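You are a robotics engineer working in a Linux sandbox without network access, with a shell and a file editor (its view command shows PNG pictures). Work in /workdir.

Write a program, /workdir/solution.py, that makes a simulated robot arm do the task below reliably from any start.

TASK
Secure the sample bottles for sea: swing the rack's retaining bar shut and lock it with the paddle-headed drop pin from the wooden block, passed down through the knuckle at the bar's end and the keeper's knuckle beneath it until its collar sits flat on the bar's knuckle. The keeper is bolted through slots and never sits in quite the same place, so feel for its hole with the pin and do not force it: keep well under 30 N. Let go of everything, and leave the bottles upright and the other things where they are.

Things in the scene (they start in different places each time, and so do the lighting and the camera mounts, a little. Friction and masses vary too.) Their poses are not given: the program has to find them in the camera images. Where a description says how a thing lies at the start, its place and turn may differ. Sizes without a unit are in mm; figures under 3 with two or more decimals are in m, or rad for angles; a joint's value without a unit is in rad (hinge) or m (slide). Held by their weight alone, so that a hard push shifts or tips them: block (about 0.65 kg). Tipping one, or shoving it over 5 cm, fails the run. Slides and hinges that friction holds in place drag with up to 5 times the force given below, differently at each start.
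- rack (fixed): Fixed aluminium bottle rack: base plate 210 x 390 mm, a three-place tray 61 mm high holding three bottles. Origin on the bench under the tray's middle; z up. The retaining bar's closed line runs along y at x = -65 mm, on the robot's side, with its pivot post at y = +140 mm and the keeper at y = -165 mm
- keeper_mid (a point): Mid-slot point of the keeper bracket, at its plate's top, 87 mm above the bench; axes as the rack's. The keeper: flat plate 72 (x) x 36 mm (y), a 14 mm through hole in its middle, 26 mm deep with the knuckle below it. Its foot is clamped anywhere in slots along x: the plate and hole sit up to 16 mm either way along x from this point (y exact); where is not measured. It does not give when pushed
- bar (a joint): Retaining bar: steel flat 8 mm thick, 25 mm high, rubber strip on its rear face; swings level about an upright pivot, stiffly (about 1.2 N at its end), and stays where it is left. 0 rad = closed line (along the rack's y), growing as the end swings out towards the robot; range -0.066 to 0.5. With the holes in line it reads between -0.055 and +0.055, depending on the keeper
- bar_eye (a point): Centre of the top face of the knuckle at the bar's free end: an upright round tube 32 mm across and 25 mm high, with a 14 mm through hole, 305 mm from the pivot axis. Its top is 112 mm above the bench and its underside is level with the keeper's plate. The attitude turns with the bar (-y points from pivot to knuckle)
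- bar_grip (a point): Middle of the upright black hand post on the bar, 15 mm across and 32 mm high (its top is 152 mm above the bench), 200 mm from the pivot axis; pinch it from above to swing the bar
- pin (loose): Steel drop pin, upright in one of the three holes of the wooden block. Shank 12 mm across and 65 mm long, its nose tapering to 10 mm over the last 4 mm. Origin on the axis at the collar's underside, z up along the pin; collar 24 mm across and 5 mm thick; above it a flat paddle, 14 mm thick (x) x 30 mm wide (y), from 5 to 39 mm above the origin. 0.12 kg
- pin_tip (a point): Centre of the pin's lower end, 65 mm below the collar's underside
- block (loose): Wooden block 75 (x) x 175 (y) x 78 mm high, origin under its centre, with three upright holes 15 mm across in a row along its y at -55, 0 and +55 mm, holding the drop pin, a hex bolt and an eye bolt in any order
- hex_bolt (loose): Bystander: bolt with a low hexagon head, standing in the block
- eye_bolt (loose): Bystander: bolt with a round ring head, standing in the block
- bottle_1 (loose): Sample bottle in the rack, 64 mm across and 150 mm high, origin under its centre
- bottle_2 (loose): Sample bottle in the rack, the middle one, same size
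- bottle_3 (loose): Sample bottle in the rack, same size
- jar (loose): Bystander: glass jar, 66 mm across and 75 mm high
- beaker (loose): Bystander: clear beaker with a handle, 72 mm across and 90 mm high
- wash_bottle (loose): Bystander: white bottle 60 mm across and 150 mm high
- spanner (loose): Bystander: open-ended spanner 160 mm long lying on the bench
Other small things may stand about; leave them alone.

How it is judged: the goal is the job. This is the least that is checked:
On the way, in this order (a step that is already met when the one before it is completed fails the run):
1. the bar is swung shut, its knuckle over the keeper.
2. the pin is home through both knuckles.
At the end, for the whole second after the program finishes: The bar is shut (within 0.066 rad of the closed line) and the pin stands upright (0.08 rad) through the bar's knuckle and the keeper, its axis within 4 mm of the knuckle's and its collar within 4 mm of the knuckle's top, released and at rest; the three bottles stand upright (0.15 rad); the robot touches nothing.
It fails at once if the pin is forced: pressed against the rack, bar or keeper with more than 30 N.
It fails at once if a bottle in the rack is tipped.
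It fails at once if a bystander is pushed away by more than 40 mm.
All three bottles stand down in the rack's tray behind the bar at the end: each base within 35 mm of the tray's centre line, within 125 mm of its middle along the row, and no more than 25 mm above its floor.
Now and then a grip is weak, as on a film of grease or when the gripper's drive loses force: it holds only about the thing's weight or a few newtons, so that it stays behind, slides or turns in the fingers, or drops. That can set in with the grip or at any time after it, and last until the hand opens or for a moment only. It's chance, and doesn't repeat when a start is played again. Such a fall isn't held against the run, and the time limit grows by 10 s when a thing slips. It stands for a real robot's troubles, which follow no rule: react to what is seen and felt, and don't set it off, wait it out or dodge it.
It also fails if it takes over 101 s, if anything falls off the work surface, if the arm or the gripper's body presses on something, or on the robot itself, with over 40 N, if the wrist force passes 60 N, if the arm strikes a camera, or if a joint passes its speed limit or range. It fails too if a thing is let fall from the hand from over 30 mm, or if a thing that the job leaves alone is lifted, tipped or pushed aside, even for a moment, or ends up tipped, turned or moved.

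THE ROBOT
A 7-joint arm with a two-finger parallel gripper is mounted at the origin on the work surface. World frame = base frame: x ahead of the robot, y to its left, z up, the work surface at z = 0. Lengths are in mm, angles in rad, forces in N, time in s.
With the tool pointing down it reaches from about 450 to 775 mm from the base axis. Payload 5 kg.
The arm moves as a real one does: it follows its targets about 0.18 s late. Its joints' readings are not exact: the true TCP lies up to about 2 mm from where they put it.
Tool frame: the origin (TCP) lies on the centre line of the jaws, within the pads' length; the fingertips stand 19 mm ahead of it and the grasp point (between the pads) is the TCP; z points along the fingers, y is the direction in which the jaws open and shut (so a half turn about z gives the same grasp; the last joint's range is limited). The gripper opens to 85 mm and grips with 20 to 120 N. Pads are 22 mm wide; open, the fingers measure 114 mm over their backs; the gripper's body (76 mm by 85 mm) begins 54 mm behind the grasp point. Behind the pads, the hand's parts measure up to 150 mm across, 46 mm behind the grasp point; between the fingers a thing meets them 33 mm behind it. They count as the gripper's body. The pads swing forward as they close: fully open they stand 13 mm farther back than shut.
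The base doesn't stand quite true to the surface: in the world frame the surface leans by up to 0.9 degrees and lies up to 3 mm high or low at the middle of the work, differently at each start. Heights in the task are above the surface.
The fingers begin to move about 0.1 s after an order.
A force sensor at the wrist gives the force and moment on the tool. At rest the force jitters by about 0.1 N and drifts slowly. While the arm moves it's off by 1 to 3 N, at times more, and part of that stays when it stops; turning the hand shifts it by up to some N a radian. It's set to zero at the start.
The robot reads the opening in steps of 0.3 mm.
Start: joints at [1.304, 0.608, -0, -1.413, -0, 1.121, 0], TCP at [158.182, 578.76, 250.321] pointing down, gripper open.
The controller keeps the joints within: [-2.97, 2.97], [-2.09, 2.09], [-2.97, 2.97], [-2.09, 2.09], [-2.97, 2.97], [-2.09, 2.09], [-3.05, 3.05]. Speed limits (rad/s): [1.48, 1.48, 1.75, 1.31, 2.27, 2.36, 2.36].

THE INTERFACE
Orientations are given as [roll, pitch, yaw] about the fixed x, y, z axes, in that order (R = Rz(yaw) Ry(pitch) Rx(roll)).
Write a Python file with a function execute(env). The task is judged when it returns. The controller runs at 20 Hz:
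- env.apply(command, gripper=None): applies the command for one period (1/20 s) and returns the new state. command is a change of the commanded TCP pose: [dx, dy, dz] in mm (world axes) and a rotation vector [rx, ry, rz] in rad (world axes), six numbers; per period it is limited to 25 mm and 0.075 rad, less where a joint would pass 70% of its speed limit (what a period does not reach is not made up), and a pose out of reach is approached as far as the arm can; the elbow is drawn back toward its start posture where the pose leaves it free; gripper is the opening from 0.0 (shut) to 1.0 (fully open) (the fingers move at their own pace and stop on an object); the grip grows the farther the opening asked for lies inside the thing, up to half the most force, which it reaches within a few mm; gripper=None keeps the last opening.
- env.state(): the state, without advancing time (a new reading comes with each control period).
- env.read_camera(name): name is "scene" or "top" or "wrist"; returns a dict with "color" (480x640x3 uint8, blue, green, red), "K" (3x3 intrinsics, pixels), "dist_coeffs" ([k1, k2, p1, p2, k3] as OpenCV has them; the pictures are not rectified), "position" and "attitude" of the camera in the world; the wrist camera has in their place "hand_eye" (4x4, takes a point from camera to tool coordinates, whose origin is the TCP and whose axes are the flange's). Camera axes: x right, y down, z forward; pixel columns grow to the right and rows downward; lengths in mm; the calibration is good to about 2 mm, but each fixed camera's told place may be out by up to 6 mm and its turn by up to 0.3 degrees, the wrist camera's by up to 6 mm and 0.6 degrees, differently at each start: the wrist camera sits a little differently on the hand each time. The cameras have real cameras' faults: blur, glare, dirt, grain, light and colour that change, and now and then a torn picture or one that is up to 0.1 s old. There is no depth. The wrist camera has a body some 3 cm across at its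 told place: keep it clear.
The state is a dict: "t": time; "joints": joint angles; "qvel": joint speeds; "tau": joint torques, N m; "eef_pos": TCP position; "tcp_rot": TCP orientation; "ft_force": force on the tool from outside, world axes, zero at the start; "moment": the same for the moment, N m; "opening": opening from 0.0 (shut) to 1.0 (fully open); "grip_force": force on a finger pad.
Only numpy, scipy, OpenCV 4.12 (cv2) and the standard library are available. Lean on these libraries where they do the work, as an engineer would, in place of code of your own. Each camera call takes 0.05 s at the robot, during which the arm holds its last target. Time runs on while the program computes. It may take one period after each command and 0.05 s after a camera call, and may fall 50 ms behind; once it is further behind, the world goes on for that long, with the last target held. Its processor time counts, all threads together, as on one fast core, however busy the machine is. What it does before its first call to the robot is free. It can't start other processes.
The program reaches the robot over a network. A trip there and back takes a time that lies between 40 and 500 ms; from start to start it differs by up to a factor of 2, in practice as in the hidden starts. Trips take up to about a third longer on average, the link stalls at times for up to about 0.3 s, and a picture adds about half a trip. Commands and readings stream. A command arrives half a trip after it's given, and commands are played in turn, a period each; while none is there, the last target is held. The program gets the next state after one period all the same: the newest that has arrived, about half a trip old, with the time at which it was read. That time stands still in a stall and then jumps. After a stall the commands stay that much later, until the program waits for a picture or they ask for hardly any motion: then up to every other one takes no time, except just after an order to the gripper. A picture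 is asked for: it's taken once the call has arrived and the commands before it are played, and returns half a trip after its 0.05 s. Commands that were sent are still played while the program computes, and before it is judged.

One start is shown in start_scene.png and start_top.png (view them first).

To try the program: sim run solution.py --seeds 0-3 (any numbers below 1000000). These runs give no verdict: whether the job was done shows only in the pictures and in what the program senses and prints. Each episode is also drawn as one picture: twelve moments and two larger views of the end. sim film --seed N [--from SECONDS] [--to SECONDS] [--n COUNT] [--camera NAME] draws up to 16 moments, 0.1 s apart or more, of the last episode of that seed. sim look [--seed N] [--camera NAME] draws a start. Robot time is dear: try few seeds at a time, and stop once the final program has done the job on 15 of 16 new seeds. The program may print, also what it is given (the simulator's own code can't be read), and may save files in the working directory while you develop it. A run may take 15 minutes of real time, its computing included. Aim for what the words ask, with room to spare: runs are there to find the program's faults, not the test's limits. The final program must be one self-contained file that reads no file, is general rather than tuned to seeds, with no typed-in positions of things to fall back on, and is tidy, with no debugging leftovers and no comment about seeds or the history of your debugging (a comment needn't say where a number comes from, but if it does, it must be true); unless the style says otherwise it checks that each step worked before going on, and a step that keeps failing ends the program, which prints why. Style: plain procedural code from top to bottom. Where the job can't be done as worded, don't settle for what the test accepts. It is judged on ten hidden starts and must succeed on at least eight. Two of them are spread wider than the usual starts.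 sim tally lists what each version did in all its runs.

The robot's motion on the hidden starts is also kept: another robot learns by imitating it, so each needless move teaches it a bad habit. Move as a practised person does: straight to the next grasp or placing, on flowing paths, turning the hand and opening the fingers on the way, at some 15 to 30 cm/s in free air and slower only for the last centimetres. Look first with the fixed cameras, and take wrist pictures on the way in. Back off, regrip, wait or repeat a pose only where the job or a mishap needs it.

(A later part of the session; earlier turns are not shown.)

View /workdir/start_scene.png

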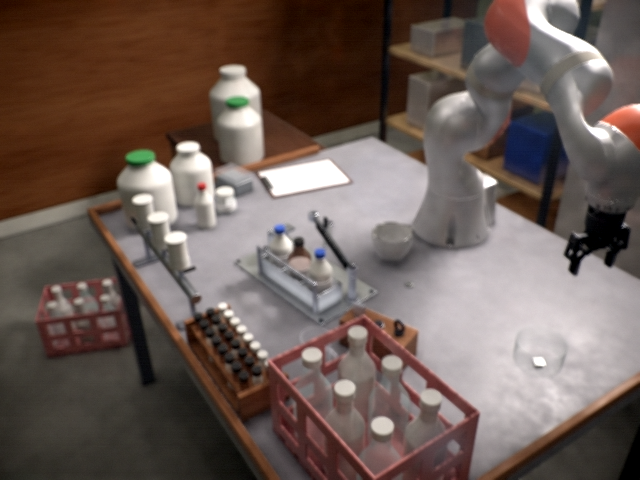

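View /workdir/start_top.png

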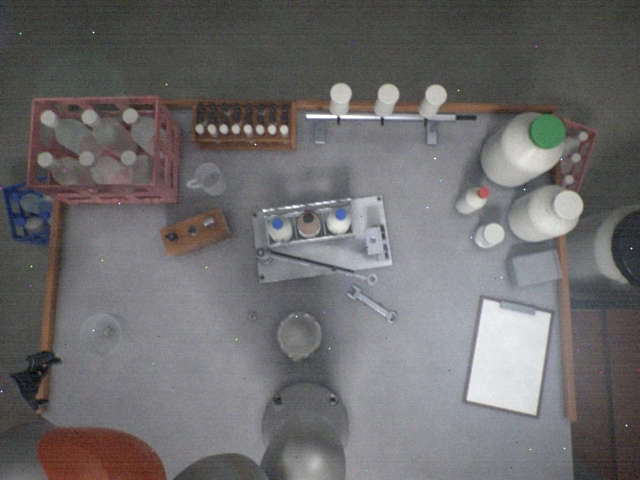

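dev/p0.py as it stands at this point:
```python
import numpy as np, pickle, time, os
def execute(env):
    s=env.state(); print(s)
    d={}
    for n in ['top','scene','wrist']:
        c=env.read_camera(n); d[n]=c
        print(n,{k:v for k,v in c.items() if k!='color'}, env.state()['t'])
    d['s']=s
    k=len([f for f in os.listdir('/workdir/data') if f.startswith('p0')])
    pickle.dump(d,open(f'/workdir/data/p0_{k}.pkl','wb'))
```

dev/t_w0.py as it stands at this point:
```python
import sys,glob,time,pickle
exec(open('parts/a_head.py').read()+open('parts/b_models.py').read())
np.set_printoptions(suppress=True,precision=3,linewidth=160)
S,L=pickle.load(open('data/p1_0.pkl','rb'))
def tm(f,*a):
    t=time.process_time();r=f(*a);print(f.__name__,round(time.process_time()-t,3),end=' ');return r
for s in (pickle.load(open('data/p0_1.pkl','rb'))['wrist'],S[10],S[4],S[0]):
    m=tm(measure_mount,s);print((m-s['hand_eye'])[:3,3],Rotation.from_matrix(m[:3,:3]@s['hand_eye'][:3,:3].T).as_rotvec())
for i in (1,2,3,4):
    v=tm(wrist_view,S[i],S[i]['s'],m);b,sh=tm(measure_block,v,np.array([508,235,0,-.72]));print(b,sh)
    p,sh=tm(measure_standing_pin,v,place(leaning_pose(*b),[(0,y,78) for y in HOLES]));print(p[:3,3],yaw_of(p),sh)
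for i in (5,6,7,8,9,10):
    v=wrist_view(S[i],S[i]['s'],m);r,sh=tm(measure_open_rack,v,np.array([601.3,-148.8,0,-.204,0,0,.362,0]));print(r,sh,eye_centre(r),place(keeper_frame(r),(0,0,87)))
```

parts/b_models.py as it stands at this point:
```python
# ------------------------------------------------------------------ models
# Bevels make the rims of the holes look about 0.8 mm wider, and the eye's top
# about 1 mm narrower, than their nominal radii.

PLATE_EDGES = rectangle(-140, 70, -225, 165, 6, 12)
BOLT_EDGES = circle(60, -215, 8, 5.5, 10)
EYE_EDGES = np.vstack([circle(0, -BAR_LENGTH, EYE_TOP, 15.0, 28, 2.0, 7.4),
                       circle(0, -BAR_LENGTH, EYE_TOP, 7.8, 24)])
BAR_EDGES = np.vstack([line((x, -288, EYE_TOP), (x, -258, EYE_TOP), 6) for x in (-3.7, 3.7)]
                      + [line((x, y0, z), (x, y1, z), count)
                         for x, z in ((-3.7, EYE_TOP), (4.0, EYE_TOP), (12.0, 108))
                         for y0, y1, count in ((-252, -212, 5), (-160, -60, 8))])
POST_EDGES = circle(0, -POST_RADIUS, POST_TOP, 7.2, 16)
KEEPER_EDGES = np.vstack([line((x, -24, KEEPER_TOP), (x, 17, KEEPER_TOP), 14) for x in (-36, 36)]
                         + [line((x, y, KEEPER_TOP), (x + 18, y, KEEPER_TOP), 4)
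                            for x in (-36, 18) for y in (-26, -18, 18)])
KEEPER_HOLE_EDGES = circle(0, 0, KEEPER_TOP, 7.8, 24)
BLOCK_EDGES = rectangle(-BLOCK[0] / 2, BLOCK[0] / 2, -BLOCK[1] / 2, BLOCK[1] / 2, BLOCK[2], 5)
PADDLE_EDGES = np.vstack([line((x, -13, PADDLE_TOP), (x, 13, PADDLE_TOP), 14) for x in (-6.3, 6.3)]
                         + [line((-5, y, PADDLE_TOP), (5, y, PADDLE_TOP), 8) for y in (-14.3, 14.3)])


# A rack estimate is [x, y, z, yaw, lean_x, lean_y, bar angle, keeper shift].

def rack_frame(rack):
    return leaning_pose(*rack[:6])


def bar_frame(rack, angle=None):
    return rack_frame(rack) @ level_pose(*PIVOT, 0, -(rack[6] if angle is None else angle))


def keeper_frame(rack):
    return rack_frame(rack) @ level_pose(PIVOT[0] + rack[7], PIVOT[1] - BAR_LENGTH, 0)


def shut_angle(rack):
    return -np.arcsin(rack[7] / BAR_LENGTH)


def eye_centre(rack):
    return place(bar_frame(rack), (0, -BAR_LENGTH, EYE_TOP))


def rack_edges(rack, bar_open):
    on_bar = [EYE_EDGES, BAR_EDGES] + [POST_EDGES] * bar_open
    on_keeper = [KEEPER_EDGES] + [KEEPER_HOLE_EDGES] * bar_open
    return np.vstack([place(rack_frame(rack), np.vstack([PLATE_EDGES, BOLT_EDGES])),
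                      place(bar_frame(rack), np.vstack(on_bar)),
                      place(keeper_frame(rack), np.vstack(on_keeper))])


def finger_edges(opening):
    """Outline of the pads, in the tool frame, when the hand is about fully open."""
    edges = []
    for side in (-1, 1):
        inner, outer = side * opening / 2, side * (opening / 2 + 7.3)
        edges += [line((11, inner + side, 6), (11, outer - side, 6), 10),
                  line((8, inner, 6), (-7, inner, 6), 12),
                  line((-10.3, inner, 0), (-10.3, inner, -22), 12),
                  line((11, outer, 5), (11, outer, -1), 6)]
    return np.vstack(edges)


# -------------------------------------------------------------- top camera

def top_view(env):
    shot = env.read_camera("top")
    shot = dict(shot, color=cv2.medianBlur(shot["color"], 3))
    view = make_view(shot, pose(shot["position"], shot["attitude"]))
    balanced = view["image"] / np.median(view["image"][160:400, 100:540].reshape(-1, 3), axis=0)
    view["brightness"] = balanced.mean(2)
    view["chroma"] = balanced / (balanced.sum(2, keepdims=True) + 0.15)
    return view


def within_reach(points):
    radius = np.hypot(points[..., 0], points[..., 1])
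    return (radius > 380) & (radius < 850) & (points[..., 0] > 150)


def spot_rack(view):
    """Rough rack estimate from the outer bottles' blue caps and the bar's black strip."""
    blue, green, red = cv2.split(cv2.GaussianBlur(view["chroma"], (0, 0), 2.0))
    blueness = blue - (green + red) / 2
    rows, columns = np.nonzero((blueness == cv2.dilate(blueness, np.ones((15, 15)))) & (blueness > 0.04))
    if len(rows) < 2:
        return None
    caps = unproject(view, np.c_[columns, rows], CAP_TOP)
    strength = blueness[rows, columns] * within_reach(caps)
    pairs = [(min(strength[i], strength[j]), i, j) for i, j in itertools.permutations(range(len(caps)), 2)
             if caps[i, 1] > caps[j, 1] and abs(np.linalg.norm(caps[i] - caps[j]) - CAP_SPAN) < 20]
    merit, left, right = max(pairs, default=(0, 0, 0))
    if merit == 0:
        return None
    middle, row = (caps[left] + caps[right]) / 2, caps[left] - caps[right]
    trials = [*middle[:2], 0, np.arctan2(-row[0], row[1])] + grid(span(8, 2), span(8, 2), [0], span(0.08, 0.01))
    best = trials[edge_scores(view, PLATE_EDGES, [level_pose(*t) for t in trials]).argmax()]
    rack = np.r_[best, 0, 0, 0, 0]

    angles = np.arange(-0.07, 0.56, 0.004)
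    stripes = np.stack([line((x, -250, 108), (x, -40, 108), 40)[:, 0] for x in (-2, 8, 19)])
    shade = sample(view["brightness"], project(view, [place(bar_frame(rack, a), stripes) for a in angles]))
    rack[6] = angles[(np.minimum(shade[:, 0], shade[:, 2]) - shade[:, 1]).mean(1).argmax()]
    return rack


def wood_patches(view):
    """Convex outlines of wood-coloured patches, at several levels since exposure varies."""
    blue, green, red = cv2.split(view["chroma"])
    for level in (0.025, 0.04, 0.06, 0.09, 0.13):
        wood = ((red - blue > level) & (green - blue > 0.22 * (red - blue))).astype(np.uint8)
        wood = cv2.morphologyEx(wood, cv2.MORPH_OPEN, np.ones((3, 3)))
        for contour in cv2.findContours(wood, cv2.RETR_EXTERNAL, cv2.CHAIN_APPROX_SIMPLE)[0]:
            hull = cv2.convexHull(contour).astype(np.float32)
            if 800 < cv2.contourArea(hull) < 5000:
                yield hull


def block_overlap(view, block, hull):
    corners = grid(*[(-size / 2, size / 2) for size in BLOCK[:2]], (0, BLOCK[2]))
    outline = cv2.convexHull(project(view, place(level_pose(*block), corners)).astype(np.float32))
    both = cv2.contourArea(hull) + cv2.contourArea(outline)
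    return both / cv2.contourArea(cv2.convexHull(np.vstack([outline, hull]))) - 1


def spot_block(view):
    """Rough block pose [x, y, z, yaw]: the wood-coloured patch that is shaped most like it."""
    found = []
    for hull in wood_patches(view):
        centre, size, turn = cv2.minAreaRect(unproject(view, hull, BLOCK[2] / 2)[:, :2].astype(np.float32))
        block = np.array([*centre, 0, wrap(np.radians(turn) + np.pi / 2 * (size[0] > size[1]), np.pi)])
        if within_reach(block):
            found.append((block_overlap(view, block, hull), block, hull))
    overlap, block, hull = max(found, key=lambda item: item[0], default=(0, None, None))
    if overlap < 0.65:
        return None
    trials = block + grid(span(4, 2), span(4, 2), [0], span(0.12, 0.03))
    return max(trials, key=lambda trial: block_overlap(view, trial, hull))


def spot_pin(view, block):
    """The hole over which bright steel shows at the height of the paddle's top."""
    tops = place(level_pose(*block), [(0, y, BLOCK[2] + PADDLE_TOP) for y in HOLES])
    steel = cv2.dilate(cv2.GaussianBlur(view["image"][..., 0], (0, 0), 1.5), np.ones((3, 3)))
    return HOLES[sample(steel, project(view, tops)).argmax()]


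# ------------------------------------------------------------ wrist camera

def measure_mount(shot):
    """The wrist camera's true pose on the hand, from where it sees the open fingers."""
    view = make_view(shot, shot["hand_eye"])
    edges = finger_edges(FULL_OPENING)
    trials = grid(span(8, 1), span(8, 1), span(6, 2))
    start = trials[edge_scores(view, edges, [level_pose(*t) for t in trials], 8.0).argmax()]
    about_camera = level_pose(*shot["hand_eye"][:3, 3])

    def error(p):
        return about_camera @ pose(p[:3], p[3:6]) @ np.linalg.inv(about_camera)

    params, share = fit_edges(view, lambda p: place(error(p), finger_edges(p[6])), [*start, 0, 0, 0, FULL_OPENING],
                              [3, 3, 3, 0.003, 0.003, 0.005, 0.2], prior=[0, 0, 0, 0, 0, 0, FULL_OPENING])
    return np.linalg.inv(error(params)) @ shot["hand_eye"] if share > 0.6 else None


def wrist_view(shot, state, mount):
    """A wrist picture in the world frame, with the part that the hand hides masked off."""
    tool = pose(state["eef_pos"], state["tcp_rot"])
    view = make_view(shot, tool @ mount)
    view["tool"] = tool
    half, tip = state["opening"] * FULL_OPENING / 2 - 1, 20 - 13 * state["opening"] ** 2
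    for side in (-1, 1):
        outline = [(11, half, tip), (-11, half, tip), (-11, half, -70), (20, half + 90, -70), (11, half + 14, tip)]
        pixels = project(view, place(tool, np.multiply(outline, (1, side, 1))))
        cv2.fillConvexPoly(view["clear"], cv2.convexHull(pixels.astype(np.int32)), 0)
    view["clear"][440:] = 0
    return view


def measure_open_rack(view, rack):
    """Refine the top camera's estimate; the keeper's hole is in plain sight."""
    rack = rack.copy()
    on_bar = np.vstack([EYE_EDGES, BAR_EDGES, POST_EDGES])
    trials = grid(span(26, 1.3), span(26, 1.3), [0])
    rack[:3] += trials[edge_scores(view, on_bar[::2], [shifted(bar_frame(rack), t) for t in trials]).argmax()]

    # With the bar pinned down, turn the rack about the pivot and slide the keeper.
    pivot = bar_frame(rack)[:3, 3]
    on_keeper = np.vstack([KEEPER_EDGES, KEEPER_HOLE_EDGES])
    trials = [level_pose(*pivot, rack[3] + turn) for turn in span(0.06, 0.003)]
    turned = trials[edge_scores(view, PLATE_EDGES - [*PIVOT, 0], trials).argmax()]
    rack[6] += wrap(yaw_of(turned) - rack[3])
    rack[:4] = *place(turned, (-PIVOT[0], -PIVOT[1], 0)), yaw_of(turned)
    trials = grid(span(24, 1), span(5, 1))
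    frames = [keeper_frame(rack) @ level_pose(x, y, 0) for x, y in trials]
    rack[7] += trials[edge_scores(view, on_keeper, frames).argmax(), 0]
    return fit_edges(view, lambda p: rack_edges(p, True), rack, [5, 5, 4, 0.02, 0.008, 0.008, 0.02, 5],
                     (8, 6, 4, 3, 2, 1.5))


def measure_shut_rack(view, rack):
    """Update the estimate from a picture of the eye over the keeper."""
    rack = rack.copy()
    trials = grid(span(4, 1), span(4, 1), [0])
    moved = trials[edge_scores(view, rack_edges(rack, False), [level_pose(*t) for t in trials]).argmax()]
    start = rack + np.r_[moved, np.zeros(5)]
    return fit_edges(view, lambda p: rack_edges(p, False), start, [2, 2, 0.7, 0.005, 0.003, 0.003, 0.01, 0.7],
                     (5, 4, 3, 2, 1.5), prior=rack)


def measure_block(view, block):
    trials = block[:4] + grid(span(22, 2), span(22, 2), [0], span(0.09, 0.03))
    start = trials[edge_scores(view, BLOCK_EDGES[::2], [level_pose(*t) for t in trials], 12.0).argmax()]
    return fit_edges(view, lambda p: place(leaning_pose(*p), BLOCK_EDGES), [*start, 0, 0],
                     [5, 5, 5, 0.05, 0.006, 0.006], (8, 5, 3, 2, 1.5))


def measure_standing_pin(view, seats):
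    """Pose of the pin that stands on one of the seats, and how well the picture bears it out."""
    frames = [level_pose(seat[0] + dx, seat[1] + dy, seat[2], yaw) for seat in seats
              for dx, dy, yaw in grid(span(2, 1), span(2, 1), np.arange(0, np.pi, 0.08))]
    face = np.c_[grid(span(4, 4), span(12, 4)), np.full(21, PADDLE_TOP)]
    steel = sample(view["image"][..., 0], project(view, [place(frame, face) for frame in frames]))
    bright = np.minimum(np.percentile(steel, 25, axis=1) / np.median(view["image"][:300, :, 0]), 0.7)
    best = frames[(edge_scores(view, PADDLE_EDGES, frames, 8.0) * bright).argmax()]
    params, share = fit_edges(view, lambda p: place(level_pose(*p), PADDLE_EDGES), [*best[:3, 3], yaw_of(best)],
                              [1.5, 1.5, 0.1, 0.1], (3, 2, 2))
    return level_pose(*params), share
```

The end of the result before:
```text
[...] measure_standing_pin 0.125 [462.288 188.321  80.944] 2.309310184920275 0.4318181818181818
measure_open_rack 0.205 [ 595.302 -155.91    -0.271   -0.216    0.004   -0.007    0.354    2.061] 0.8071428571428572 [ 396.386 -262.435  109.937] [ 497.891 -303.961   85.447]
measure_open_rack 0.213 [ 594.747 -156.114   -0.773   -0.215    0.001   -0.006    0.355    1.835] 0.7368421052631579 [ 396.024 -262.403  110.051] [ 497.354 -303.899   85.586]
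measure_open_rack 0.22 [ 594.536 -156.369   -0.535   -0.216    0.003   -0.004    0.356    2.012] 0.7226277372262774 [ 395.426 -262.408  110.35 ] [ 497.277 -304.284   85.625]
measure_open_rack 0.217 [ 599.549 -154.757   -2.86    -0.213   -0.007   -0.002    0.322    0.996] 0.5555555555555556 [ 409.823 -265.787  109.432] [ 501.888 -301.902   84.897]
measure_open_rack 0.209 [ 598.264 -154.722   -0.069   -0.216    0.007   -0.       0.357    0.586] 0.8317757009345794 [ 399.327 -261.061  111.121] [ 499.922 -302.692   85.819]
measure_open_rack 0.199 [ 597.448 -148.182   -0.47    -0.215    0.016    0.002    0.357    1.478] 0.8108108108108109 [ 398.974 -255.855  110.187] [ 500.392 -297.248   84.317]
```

```bash
cd /workdir; cat parts/a_head.py parts/b_models.py > dev/p2.py; cat >> dev/p2.py <<'E'
import pickle,os
def execute(env):
    b=spot_block(top_view(env));s=env.state(); cur=np.r_[s['eef_pos'],s['tcp_rot'][2],0.,0]
    shots=[]
    def R(q): return Rotation.from_euler('xyz',[np.pi+q[5],q[4],q[3]])
    def go(q):
        nonlocal cur
        q=np.array(q,float);a=cur.copy()
        n=int(max(np.linalg.norm(q[:3]-a[:3])/250,np.linalg.norm(q[3:]-a[3:])/0.7,0.3)*20)
        for i in range(1,n+1):
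            u=i/n;u=u*u*(3-2*u);b=a+(q-a)*u
            env.apply(np.r_[b[:3]-cur[:3],(R(b)*R(cur).inv()).as_rotvec()]);cur=b
        for i in range(12): env.apply(np.zeros(6))
        c=env.read_camera('wrist');c['s']=env.state();shots.append(c)
    c=env.read_camera('wrist');c['s']=env.state();shots.append(c)
    y0=0.9
    for dx,dy,z,yaw,p,r in [(-30,80,240,0,0,0),(-30,-80,240,0,0,0),(-30,0,200,0,.3,0),(-50,0,220,0,-.25,0),(-30,0,220,0,0,.3),(-30,0,220,0,0,-.3),(-30,0,220,-1.1,0,0),(-30,0,220,-2.3,0,0)]:
        go([*place(level_pose(b[0],b[1],0,y0+yaw),(dx,dy,z)),y0+yaw,p,r])
    k=len([f for f in os.listdir('/workdir/data') if f.startswith('p2')])
    pickle.dump((shots,b),open(f'/workdir/data/p2_{k}.pkl','wb'))
E
sim run dev/p2.py --seeds 10-11
cat > dev/cal4.py <<'E'
import sys,glob,time,pickle
exec(open('parts/a_head.py').read()+open('parts/b_models.py').read())
np.set_printoptions(suppress=True,precision=4,linewidth=160)
o=[];out=[]
for f in sorted(glob.glob('data/p2_*')):
    S,b=pickle.load(open(f,'rb'));m=measure_mount(S[0]);H=S[0]['hand_eye']
    print('fingers',(m-H)[:3,3],Rotation.from_matrix(m[:3,:3]@H[:3,:3].T).as_rotvec())
    V=[wrist_view(s,s['s'],m) for s in S[1:]]
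    B=[measure_block(v,b) for v in V]
    for x in B: print(*x)
    def HE(p):
        T=H.copy();T[:3,3]+=p[:3];T[:3,:3]=Rotation.from_rotvec(p[3:6]).as_matrix()@T[:3,:3];return T
    M=[match_edges(v,place(leaning_pose(*x[0]),BLOCK_EDGES),2) for v,x in zip(V,B)]
    def res(p): return np.concatenate([((project(dict(v,camera=v['tool']@HE(p)),place(leaning_pose(*p[6:]),BLOCK_EDGES[:,0]))-mm[0])*mm[1]).sum(1)*mm[2] for v,mm in zip(V,M)])
    r=least_squares(res,np.r_[np.zeros(6),B[0][0]],loss='soft_l1',f_scale=.3,x_scale='jac');print('multi',r.x,np.median(abs(r.fun[r.fun!=0])))
    out.append((S[0],HE(r.x)))
    o.append(cv2.resize(S[0]['color'][300:,100:],None,fx=3,fy=3,interpolation=cv2.INTER_CUBIC))
cv2.imwrite('m.png',np.vstack(o));pickle.dump(out,open('data/mounts.pkl','wb'))
E
python3 dev/cal4.py
```

View /workdir/m.png

```text
seed 10: ran (15.47 s, 0.12 s of it while the program computed)
  peaks (forces smoothed over 0.04 s; joint_speed as a share of its limit): {'wrist_N': 3.25, 'joint_speed': 0.66}
seed 11: ran (16.1 s, 0.12 s of it while the program computed)
  peaks (forces smoothed over 0.04 s; joint_speed as a share of its limit): {'wrist_N': 3.04, 'joint_speed': 0.61}
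seed 10 drawn, picture: /workdir/pics/film_5_10.png
seed 11 drawn, picture: /workdir/pics/film_5_11.png
2 run
fingers [ 6.024  -1.7083 -1.2624] [ 0.0002  0.0027 -0.0028]
[415.4842 203.2003  -5.6553  -0.5837  -0.0022   0.0181] 0.98
[418.4179 205.0831  -6.1901  -0.5823  -0.0036  -0.0154] 0.94
[416.529  204.1151  -6.0481  -0.5763  -0.003   -0.0023] 0.95
[416.4804 205.043   -5.2695  -0.5793  -0.0009  -0.0007] 1.0
[417.214  206.0695  -3.1589  -0.584    0.0249  -0.004 ] 0.81
[417.0645 205.1551  -5.7214  -0.5758  -0.0006  -0.001 ] 0.9795918367346939
[416.4833 201.4794  -5.3024  -0.5806  -0.0078  -0.0095] 0.93
[412.8952 201.6347  -5.7328  -0.5829   0.0008  -0.0028] 0.92
multi [  4.8311  -0.8028  -1.3214   0.0109  -0.0012  -0.0144 414.0443 203.7421  -5.3704  -0.5668  -0.0022   0.0021] 0.1420927460873657
fingers [ 4.4162  4.0114 -1.7934] [-0.0022  0.0032  0.0033]
[322.6215 358.7651   2.1116   0.143    0.0001   0.0027] 0.86
[324.7615 362.0726   3.6347   0.1425   0.0151  -0.0085] 0.99
[323.8409 359.5366   2.3812   0.1404   0.0069  -0.0089] 0.865979381443299
[323.2078 361.0152   3.3847   0.1426   0.0096   0.0002] 0.99
[322.6646 360.6081   3.0578   0.1393   0.0107  -0.006 ] 1.0
[323.8337 360.2872   2.3322   0.1458   0.004    0.0003] 0.87
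[324.9963 358.7523   3.1318   0.1411   0.0126  -0.0161] 0.99
[322.3362 358.0584   2.4893   0.1372   0.0313  -0.0009] 0.98
multi [  3.4124   2.4878  -2.9671  -0.0049  -0.0012  -0.0114 323.1269 359.0949   4.7865   0.1556   0.0136  -0.0138] 0.1946487749420523
```

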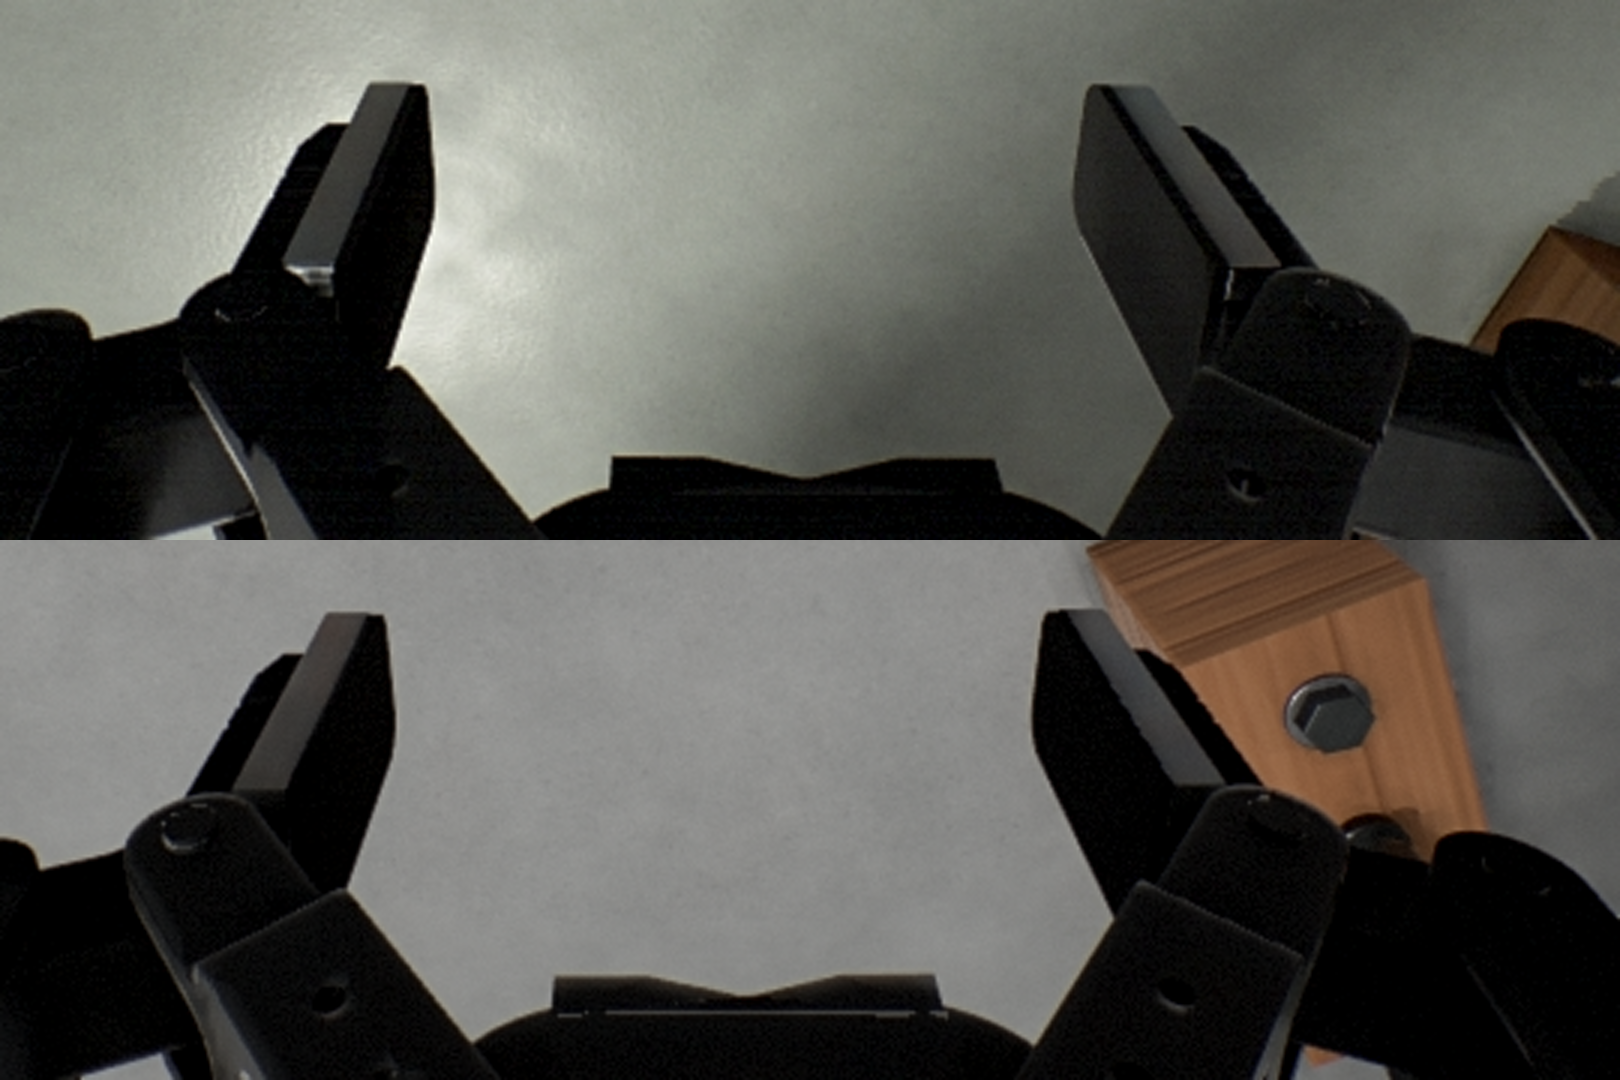

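```bash
cd /workdir; cat > dev/cal5.py <<'E'
import sys,glob,time,pickle
exec(open('parts/a_head.py').read()+open('parts/b_models.py').read())
np.set_printoptions(suppress=True,precision=4,linewidth=160)
D=pickle.load(open('data/mounts.pkl','rb'))
def fe(d):
    xn,xt,xf,xo,w,op,yaw,y0=d;E=[]
    for s in(-1,1):
        i=s*op/2;o=s*(op/2+w)
        E+=[line((xn,i+s,6),(xn,s*(op/2+6),6),10),line((8,i,xt),(-7,i,xt),12),line((xf,i,0),(xf,i,-22),12),line((xo,o,5),(xo,o,-1),6)]
    return place(level_pose(0,y0,0,yaw),np.vstack(E))
for s,H in D:
    v=make_view(s,H)
    p,sh=fit_edges(v,fe,[10,6,-10.3,10,7.3,85,-.015,0],[2,2,2,.01,2,.01,.02,2],(6,4,3,2,1.5));print(p,sh)
E
python3 dev/cal5.py
```

```text
[ 9.0343  5.0775 -9.6601 10.0001  7.5046 85.0002 -0.0172  0.2615] 0.9875
[  8.336    3.9584 -10.0132  10.0001   7.5376  85.0001  -0.0131   0.0394] 0.975
```

```bash
cd /workdir; python3 - <<'E'
s=open('parts/b_models.py').read()
a=s.index('        inner, outer = side');b=s.index('# -------------------------------------------------------------- top')
s=s[:a]+'''        inner, outer = side * opening / 2, side * (opening / 2 + 7.5)
        edges += [line((9, inner + side, 6), (9, outer - 1.5 * side, 6), 10),
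                  line((8, inner, 5), (-7, inner, 5), 12),
                  line((-10, inner, 0), (-10, inner, -22), 12),
                  line((10, outer, 5), (10, outer, -1), 6)]
    return place(JAWS, np.vstack(edges))


'''+s[b:]
s=s.replace('''

# A rack estimate is''','''
# Hand-eye calibration shows the jaws turned slightly from the reported tool frame.
JAWS = level_pose(0, 0, 0, -0.015)


# A rack estimate is''')
s=s.replace("[3, 3, 3, 0.003, 0.003, 0.005, 0.2], prior=[0, 0, 0, 0, 0, 0, FULL_OPENING])","[3, 3, 3, 0.005, 0.003, 0.01, 0.1], prior=[0, 0, 0, 0, 0, 0, FULL_OPENING])")
open('parts/b_models.py','w').write(s)
E
cat > parts/c_motion.py <<'E'
# ------------------------------------------------------------------ motion
# "arm" holds the link, the commanded tool pose, the last state and the camera mount.

def step(arm, target=None, opening=None):
    """Command a tool pose, and a jaw opening in mm, for one period."""
    target = arm["target"] if target is None else target
    turn = Rotation.from_matrix(target[:3, :3] @ arm["target"][:3, :3].T).as_rotvec()
    command = np.r_[target[:3, 3] - arm["target"][:3, 3], turn]
    arm["state"] = arm["env"].apply(command, None if opening is None else opening / FULL_OPENING)
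    arm["target"] = target


def hold(arm, seconds, opening=None):
    for _ in range(round(seconds / PERIOD)):
        step(arm, opening=opening)


def tool_pose(arm):
    return pose(arm["state"]["eef_pos"], arm["state"]["tcp_rot"])


def jaw_gap(arm):
    return arm["state"]["opening"] * FULL_OPENING


def wrist_turn(position, yaw):
    """Roughly the last joint's angle for a hand at this place and yaw."""
    return wrap(np.arctan2(position[1], position[0]) - yaw)


def coordinates(tool):
    """Position and roll, pitch, yaw, unwrapped so that the last joint stays in range."""
    position = tool[:3, 3]
    roll, pitch, yaw = Rotation.from_matrix(tool[:3, :3]).as_euler("xyz")
    azimuth = np.arctan2(position[1], position[0])
    return np.r_[position, roll % (2 * np.pi), pitch, azimuth - wrist_turn(position, yaw)]


def plan(waypoints, speed, braking):
    """Tool poses, one per period, on a smooth curve that rounds off the inner waypoints."""
    control = np.array([coordinates(w) for w in waypoints])
    degree = min(2, len(control) - 1)
    knots = np.r_[np.zeros(degree), np.linspace(0, 1, len(control) - degree + 1), np.ones(degree)]
    curve = BSpline(knots, control, degree)(np.linspace(0, 1, 300))
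    moves = np.diff(curve, axis=0) * np.repeat([1, speed / TURN_RATE], 3)
    lengths = np.linalg.norm(moves, axis=1) + 1e-9
    bend = np.linalg.norm(np.gradient(moves[:, :3] / lengths[:, None], axis=0), axis=1) / lengths
    limit = np.minimum(speed ** 2, 2 * ACCELERATION / (bend + 1e-9))
    done = np.cumsum(lengths) - lengths / 2
    ahead = done[:, None] - np.r_[0, done, lengths.sum()]
    squared = (np.r_[0, limit, 0] + 2 * np.maximum(ACCELERATION * ahead, -braking * ahead)).min(1)
    times = np.r_[0, np.cumsum(lengths / np.sqrt(squared))]
    ticks = np.arange(-1, times[-1] / PERIOD + 2) * PERIOD
    track = np.stack([np.interp(ticks, times, column) for column in curve.T], 1)
    return [pose(q[:3], q[3:]) for q in uniform_filter1d(track, 3, axis=0, mode="nearest")[1:]]


def move(arm, waypoints, speed=SPEED, opening=None, braking=ACCELERATION, abort=None):
    """Flow through the waypoints to the last one. False if abort() ended the move."""
    for target in plan([arm["target"], *waypoints], speed, braking):
        step(arm, target, opening)
        if abort and abort():
            return False
    return True


def overhead(start, end, height):
    """Waypoints that cross from above start to above end, keeping off the arm's base."""
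    first, last = coordinates(start), coordinates(end)
    waypoints = []
    for share in (0, 0.25, 0.5, 0.75, 1):
        q = first + share * (last - first)
        q[2] = height
        if 0 < share < 1:
            q[:2] *= max(1, min(470, np.hypot(*first[:2]), np.hypot(*last[:2])) / np.hypot(*q[:2]))
        waypoints.append(pose(q[:3], q[3:]))
    return waypoints


def pushed(arm, limit):
    """A test for the wrist force having changed by more than limit from what it is now."""
    rest = arm["state"]["ft_force"]
    return lambda: np.linalg.norm(arm["state"]["ft_force"] - rest) > limit


def look(arm):
    """A wrist picture, taken once the arm has caught up with its target."""
    hold(arm, 0.35)
    for _ in range(2 * TRIES):
        shot = arm["env"].read_camera("wrist")
        arm["state"] = arm["env"].state()
        if np.abs(arm["state"]["qvel"]).max() < 0.04:
            break
    return wrist_view(shot, arm["state"], arm["mount"])


def pinch(arm):
    """Close the jaws and return the gap at which they come to rest."""
    gaps = []
    for _ in range(50):
        step(arm, opening=0)
        gaps.append(jaw_gap(arm))
        if len(gaps) > 3 and np.ptp(gaps[-3:]) < 0.4 and (arm["state"]["grip_force"] > 10 or gaps[-1] < 17):
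            break
    return gaps[-1]


E
cat > dev/rec.py <<'E'


import pickle as _pk, os as _os
_execute=execute
class _Rec:
    def __init__(s,env): s.env=env;s.log=[];s.shots=[];s.notes=[]
    def state(s): return s.env.state()
    def apply(s,c,gripper=None):
        st=s.env.apply(c,gripper);s.log.append((np.array(c),gripper,st));return st
    def read_camera(s,n):
        c=s.env.read_camera(n);s.shots.append(dict(c,name=n,s=s.env.state(),k=len(s.log)));return c
def _wrap(name):
    f=globals()[name]
    def g(*a,**k):
        i=len(_R.notes);_R.notes.append(None);t0=_R.env.state()['t'];k0=len(_R.log);n0=len(_R.shots)-1
        keep=[x.copy() if isinstance(x,np.ndarray) else x for x in a[1:]]
        r=f(*a,**k);_R.notes[i]=(name,t0,k0,n0,keep,r)
        x=r
        if isinstance(r,tuple): x=[np.r_[v[:3,3],Rotation.from_matrix(v[:3,:3]).as_euler('xyz')] if getattr(v,'shape',0)==(4,4) else np.round(v,3) if v is not None else v for v in r]
        elif getattr(r,'shape',0)==(4,4): x=np.r_[r[:3,3],Rotation.from_matrix(r[:3,:3]).as_euler('xyz')]
        if not name.startswith('spot_') or name.endswith('loose_pin'): print(f'{t0:5.1f}',name,*(x if isinstance(x,list) else [x]))
        return r
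    globals()[name]=g
for _n in [n for n in list(globals()) if n.startswith(('measure_','spot_')) or n in('pinch','let_down')]: _wrap(_n)
def execute(env):
    global _R
    np.set_printoptions(suppress=True,precision=3,linewidth=200)
    _R=_Rec(env)
    try: _execute(_R)
    finally:
        k=len([f for f in _os.listdir('/workdir/data') if f.startswith('r_')])
        _pk.dump((_R.shots,_R.log,[n for n in _R.notes if n]),open(f'/workdir/data/r_{k:03d}.pkl','wb'));print('rec',k)
E
cat > dev/trial.py <<'E'
def execute(env):
    st=env.state();arm={'env':env,'state':st,'target':pose(st['eef_pos'],st['tcp_rot'])}
    top=top_view(env);rack=spot_rack(top);block=spot_block(top);hole=spot_pin(top,block)
    arm['mount']=measure_mount(env.read_camera('wrist'))
    def grip(rack,a=None):
        b=bar_frame(rack,a);return hand_pose(place(b,(0,-POST_RADIUS-2,143)),yaw_of(b)-np.pi/2)
    v=raised(grip(rack),62)
    move(arm,overhead(arm['target'],v,260)[1:-1]+[raised(v,25),v],opening=38)
    rack,sh=measure_open_rack(look(arm),rack)
    g=grip(rack);move(arm,[raised(g,35),g],braking=300);hold(arm,.1);pinch(arm)
    move(arm,[grip(rack,a) for a in np.linspace(rack[6],shut_angle(rack),9)[1:]],120,braking=250)
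    rack[6]=shut_angle(rack);rack,sh=measure_shut_rack(look(arm),rack);print('miss',(rack[6]-shut_angle(rack))*305)
    hold(arm,.35,32)
    B=level_pose(*block);v=hand_pose(place(B,(0,hole,185)),block[3]-np.pi/2)
    o=overhead(arm['target'],v,215)
    move(arm,[raised(arm['target'],35)]+o[:-1]+[v],opening=32)
    view=look(arm);block,sh=measure_block(view,block);pin,sh=measure_standing_pin(view,place(leaning_pose(*block),[(0,y,78) for y in HOLES]))
    y=yaw_of(arm['target']);g=hand_pose(place(pin,(0,0,28)),y+wrap(yaw_of(pin)+np.pi/2-y,np.pi))
    move(arm,[raised(g,45),g],braking=300);hold(arm,.1);pinch(arm);look(arm)
    v=hand_pose(eye_centre(rack)+[0,0,93+12],yaw_of(g))
    move(arm,[raised(g,100)]+overhead(g,v,280)+[v],braking=300)
    view=look(arm);rack,sh=measure_shut_rack(view,rack)
    move(arm,[shifted(v,(0,-11,-8))]);look(arm)
    f=pushed(arm,8)
    for i in range(100):
        step(arm,raised(arm['target'],-.075))
        if f(): break
    hold(arm,1);move(arm,[raised(arm['target'],4)]);hold(arm,.3)
    move(arm,[hand_pose(eye_centre(rack)+[0,0,93+3],yaw_of(g))]);look(arm)
    f=pushed(arm,6)
    for i in range(400):
        step(arm,raised(arm['target'],-.2))
        if f(): break
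    hold(arm,.8);look(arm);hold(arm,.4,32);move(arm,[raised(arm['target'],70)]);look(arm)
E
cat parts/a_head.py parts/b_models.py parts/c_motion.py dev/trial.py dev/rec.py > dev/t1.py; sim run dev/t1.py --seeds 2
cat > dev/show.py <<'E'
import sys,pickle,cv2,numpy as np
S,L,N=pickle.load(open(f'data/r_{int(sys.argv[1]):03d}.pkl','rb'))
I=[s['color'] for s in S]
if len(sys.argv)>2: I=[I[int(i)] for i in sys.argv[2:]]
I+=[I[0]*0]*(-len(I)%3)
cv2.imwrite('m.png',np.vstack([np.hstack(I[i:i+3]) for i in range(0,len(I),3)]))
E
python3 dev/show.py 0 2 3 4 5 6 7 8 9 10
```

View /workdir/m.png

```text
seed 2: ran (31.33 s, 0.62 s of it while the program computed)
  peaks (forces smoothed over 0.04 s; joint_speed as a share of its limit): {'wrist_N': 16.21, 'joint_speed': 0.36}
  printed:
      0.5 measure_mount [  87.63   -11.174 -123.896   -0.328   -0.005    1.552]
      6.1 measure_open_rack [ 656.908 -163.685   -4.517    0.035    0.012   -0.004    0.312    0.337] 0.787
      7.3 pinch 13.387002341920374
      9.4 measure_shut_rack [ 656.448 -163.51    -4.846    0.038    0.011   -0.006    0.001    0.156] 0.691
    miss 0.3622298752140832
     13.5 measure_block [506.27  410.576   2.52    0.453   0.006   0.003] 0.915
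     13.7 measure_standing_pin [532.394 359.89   80.103   0.      0.      0.54 ] 0.568
     14.9 pinch 13.119262295081965
     20.7 measure_shut_rack [ 656.227 -163.319   -5.227    0.039    0.008   -0.005    0.001   -0.029] 0.78
    rec 0
seed 2 drawn, picture: /workdir/pics/film_6_2.png
1 run
```

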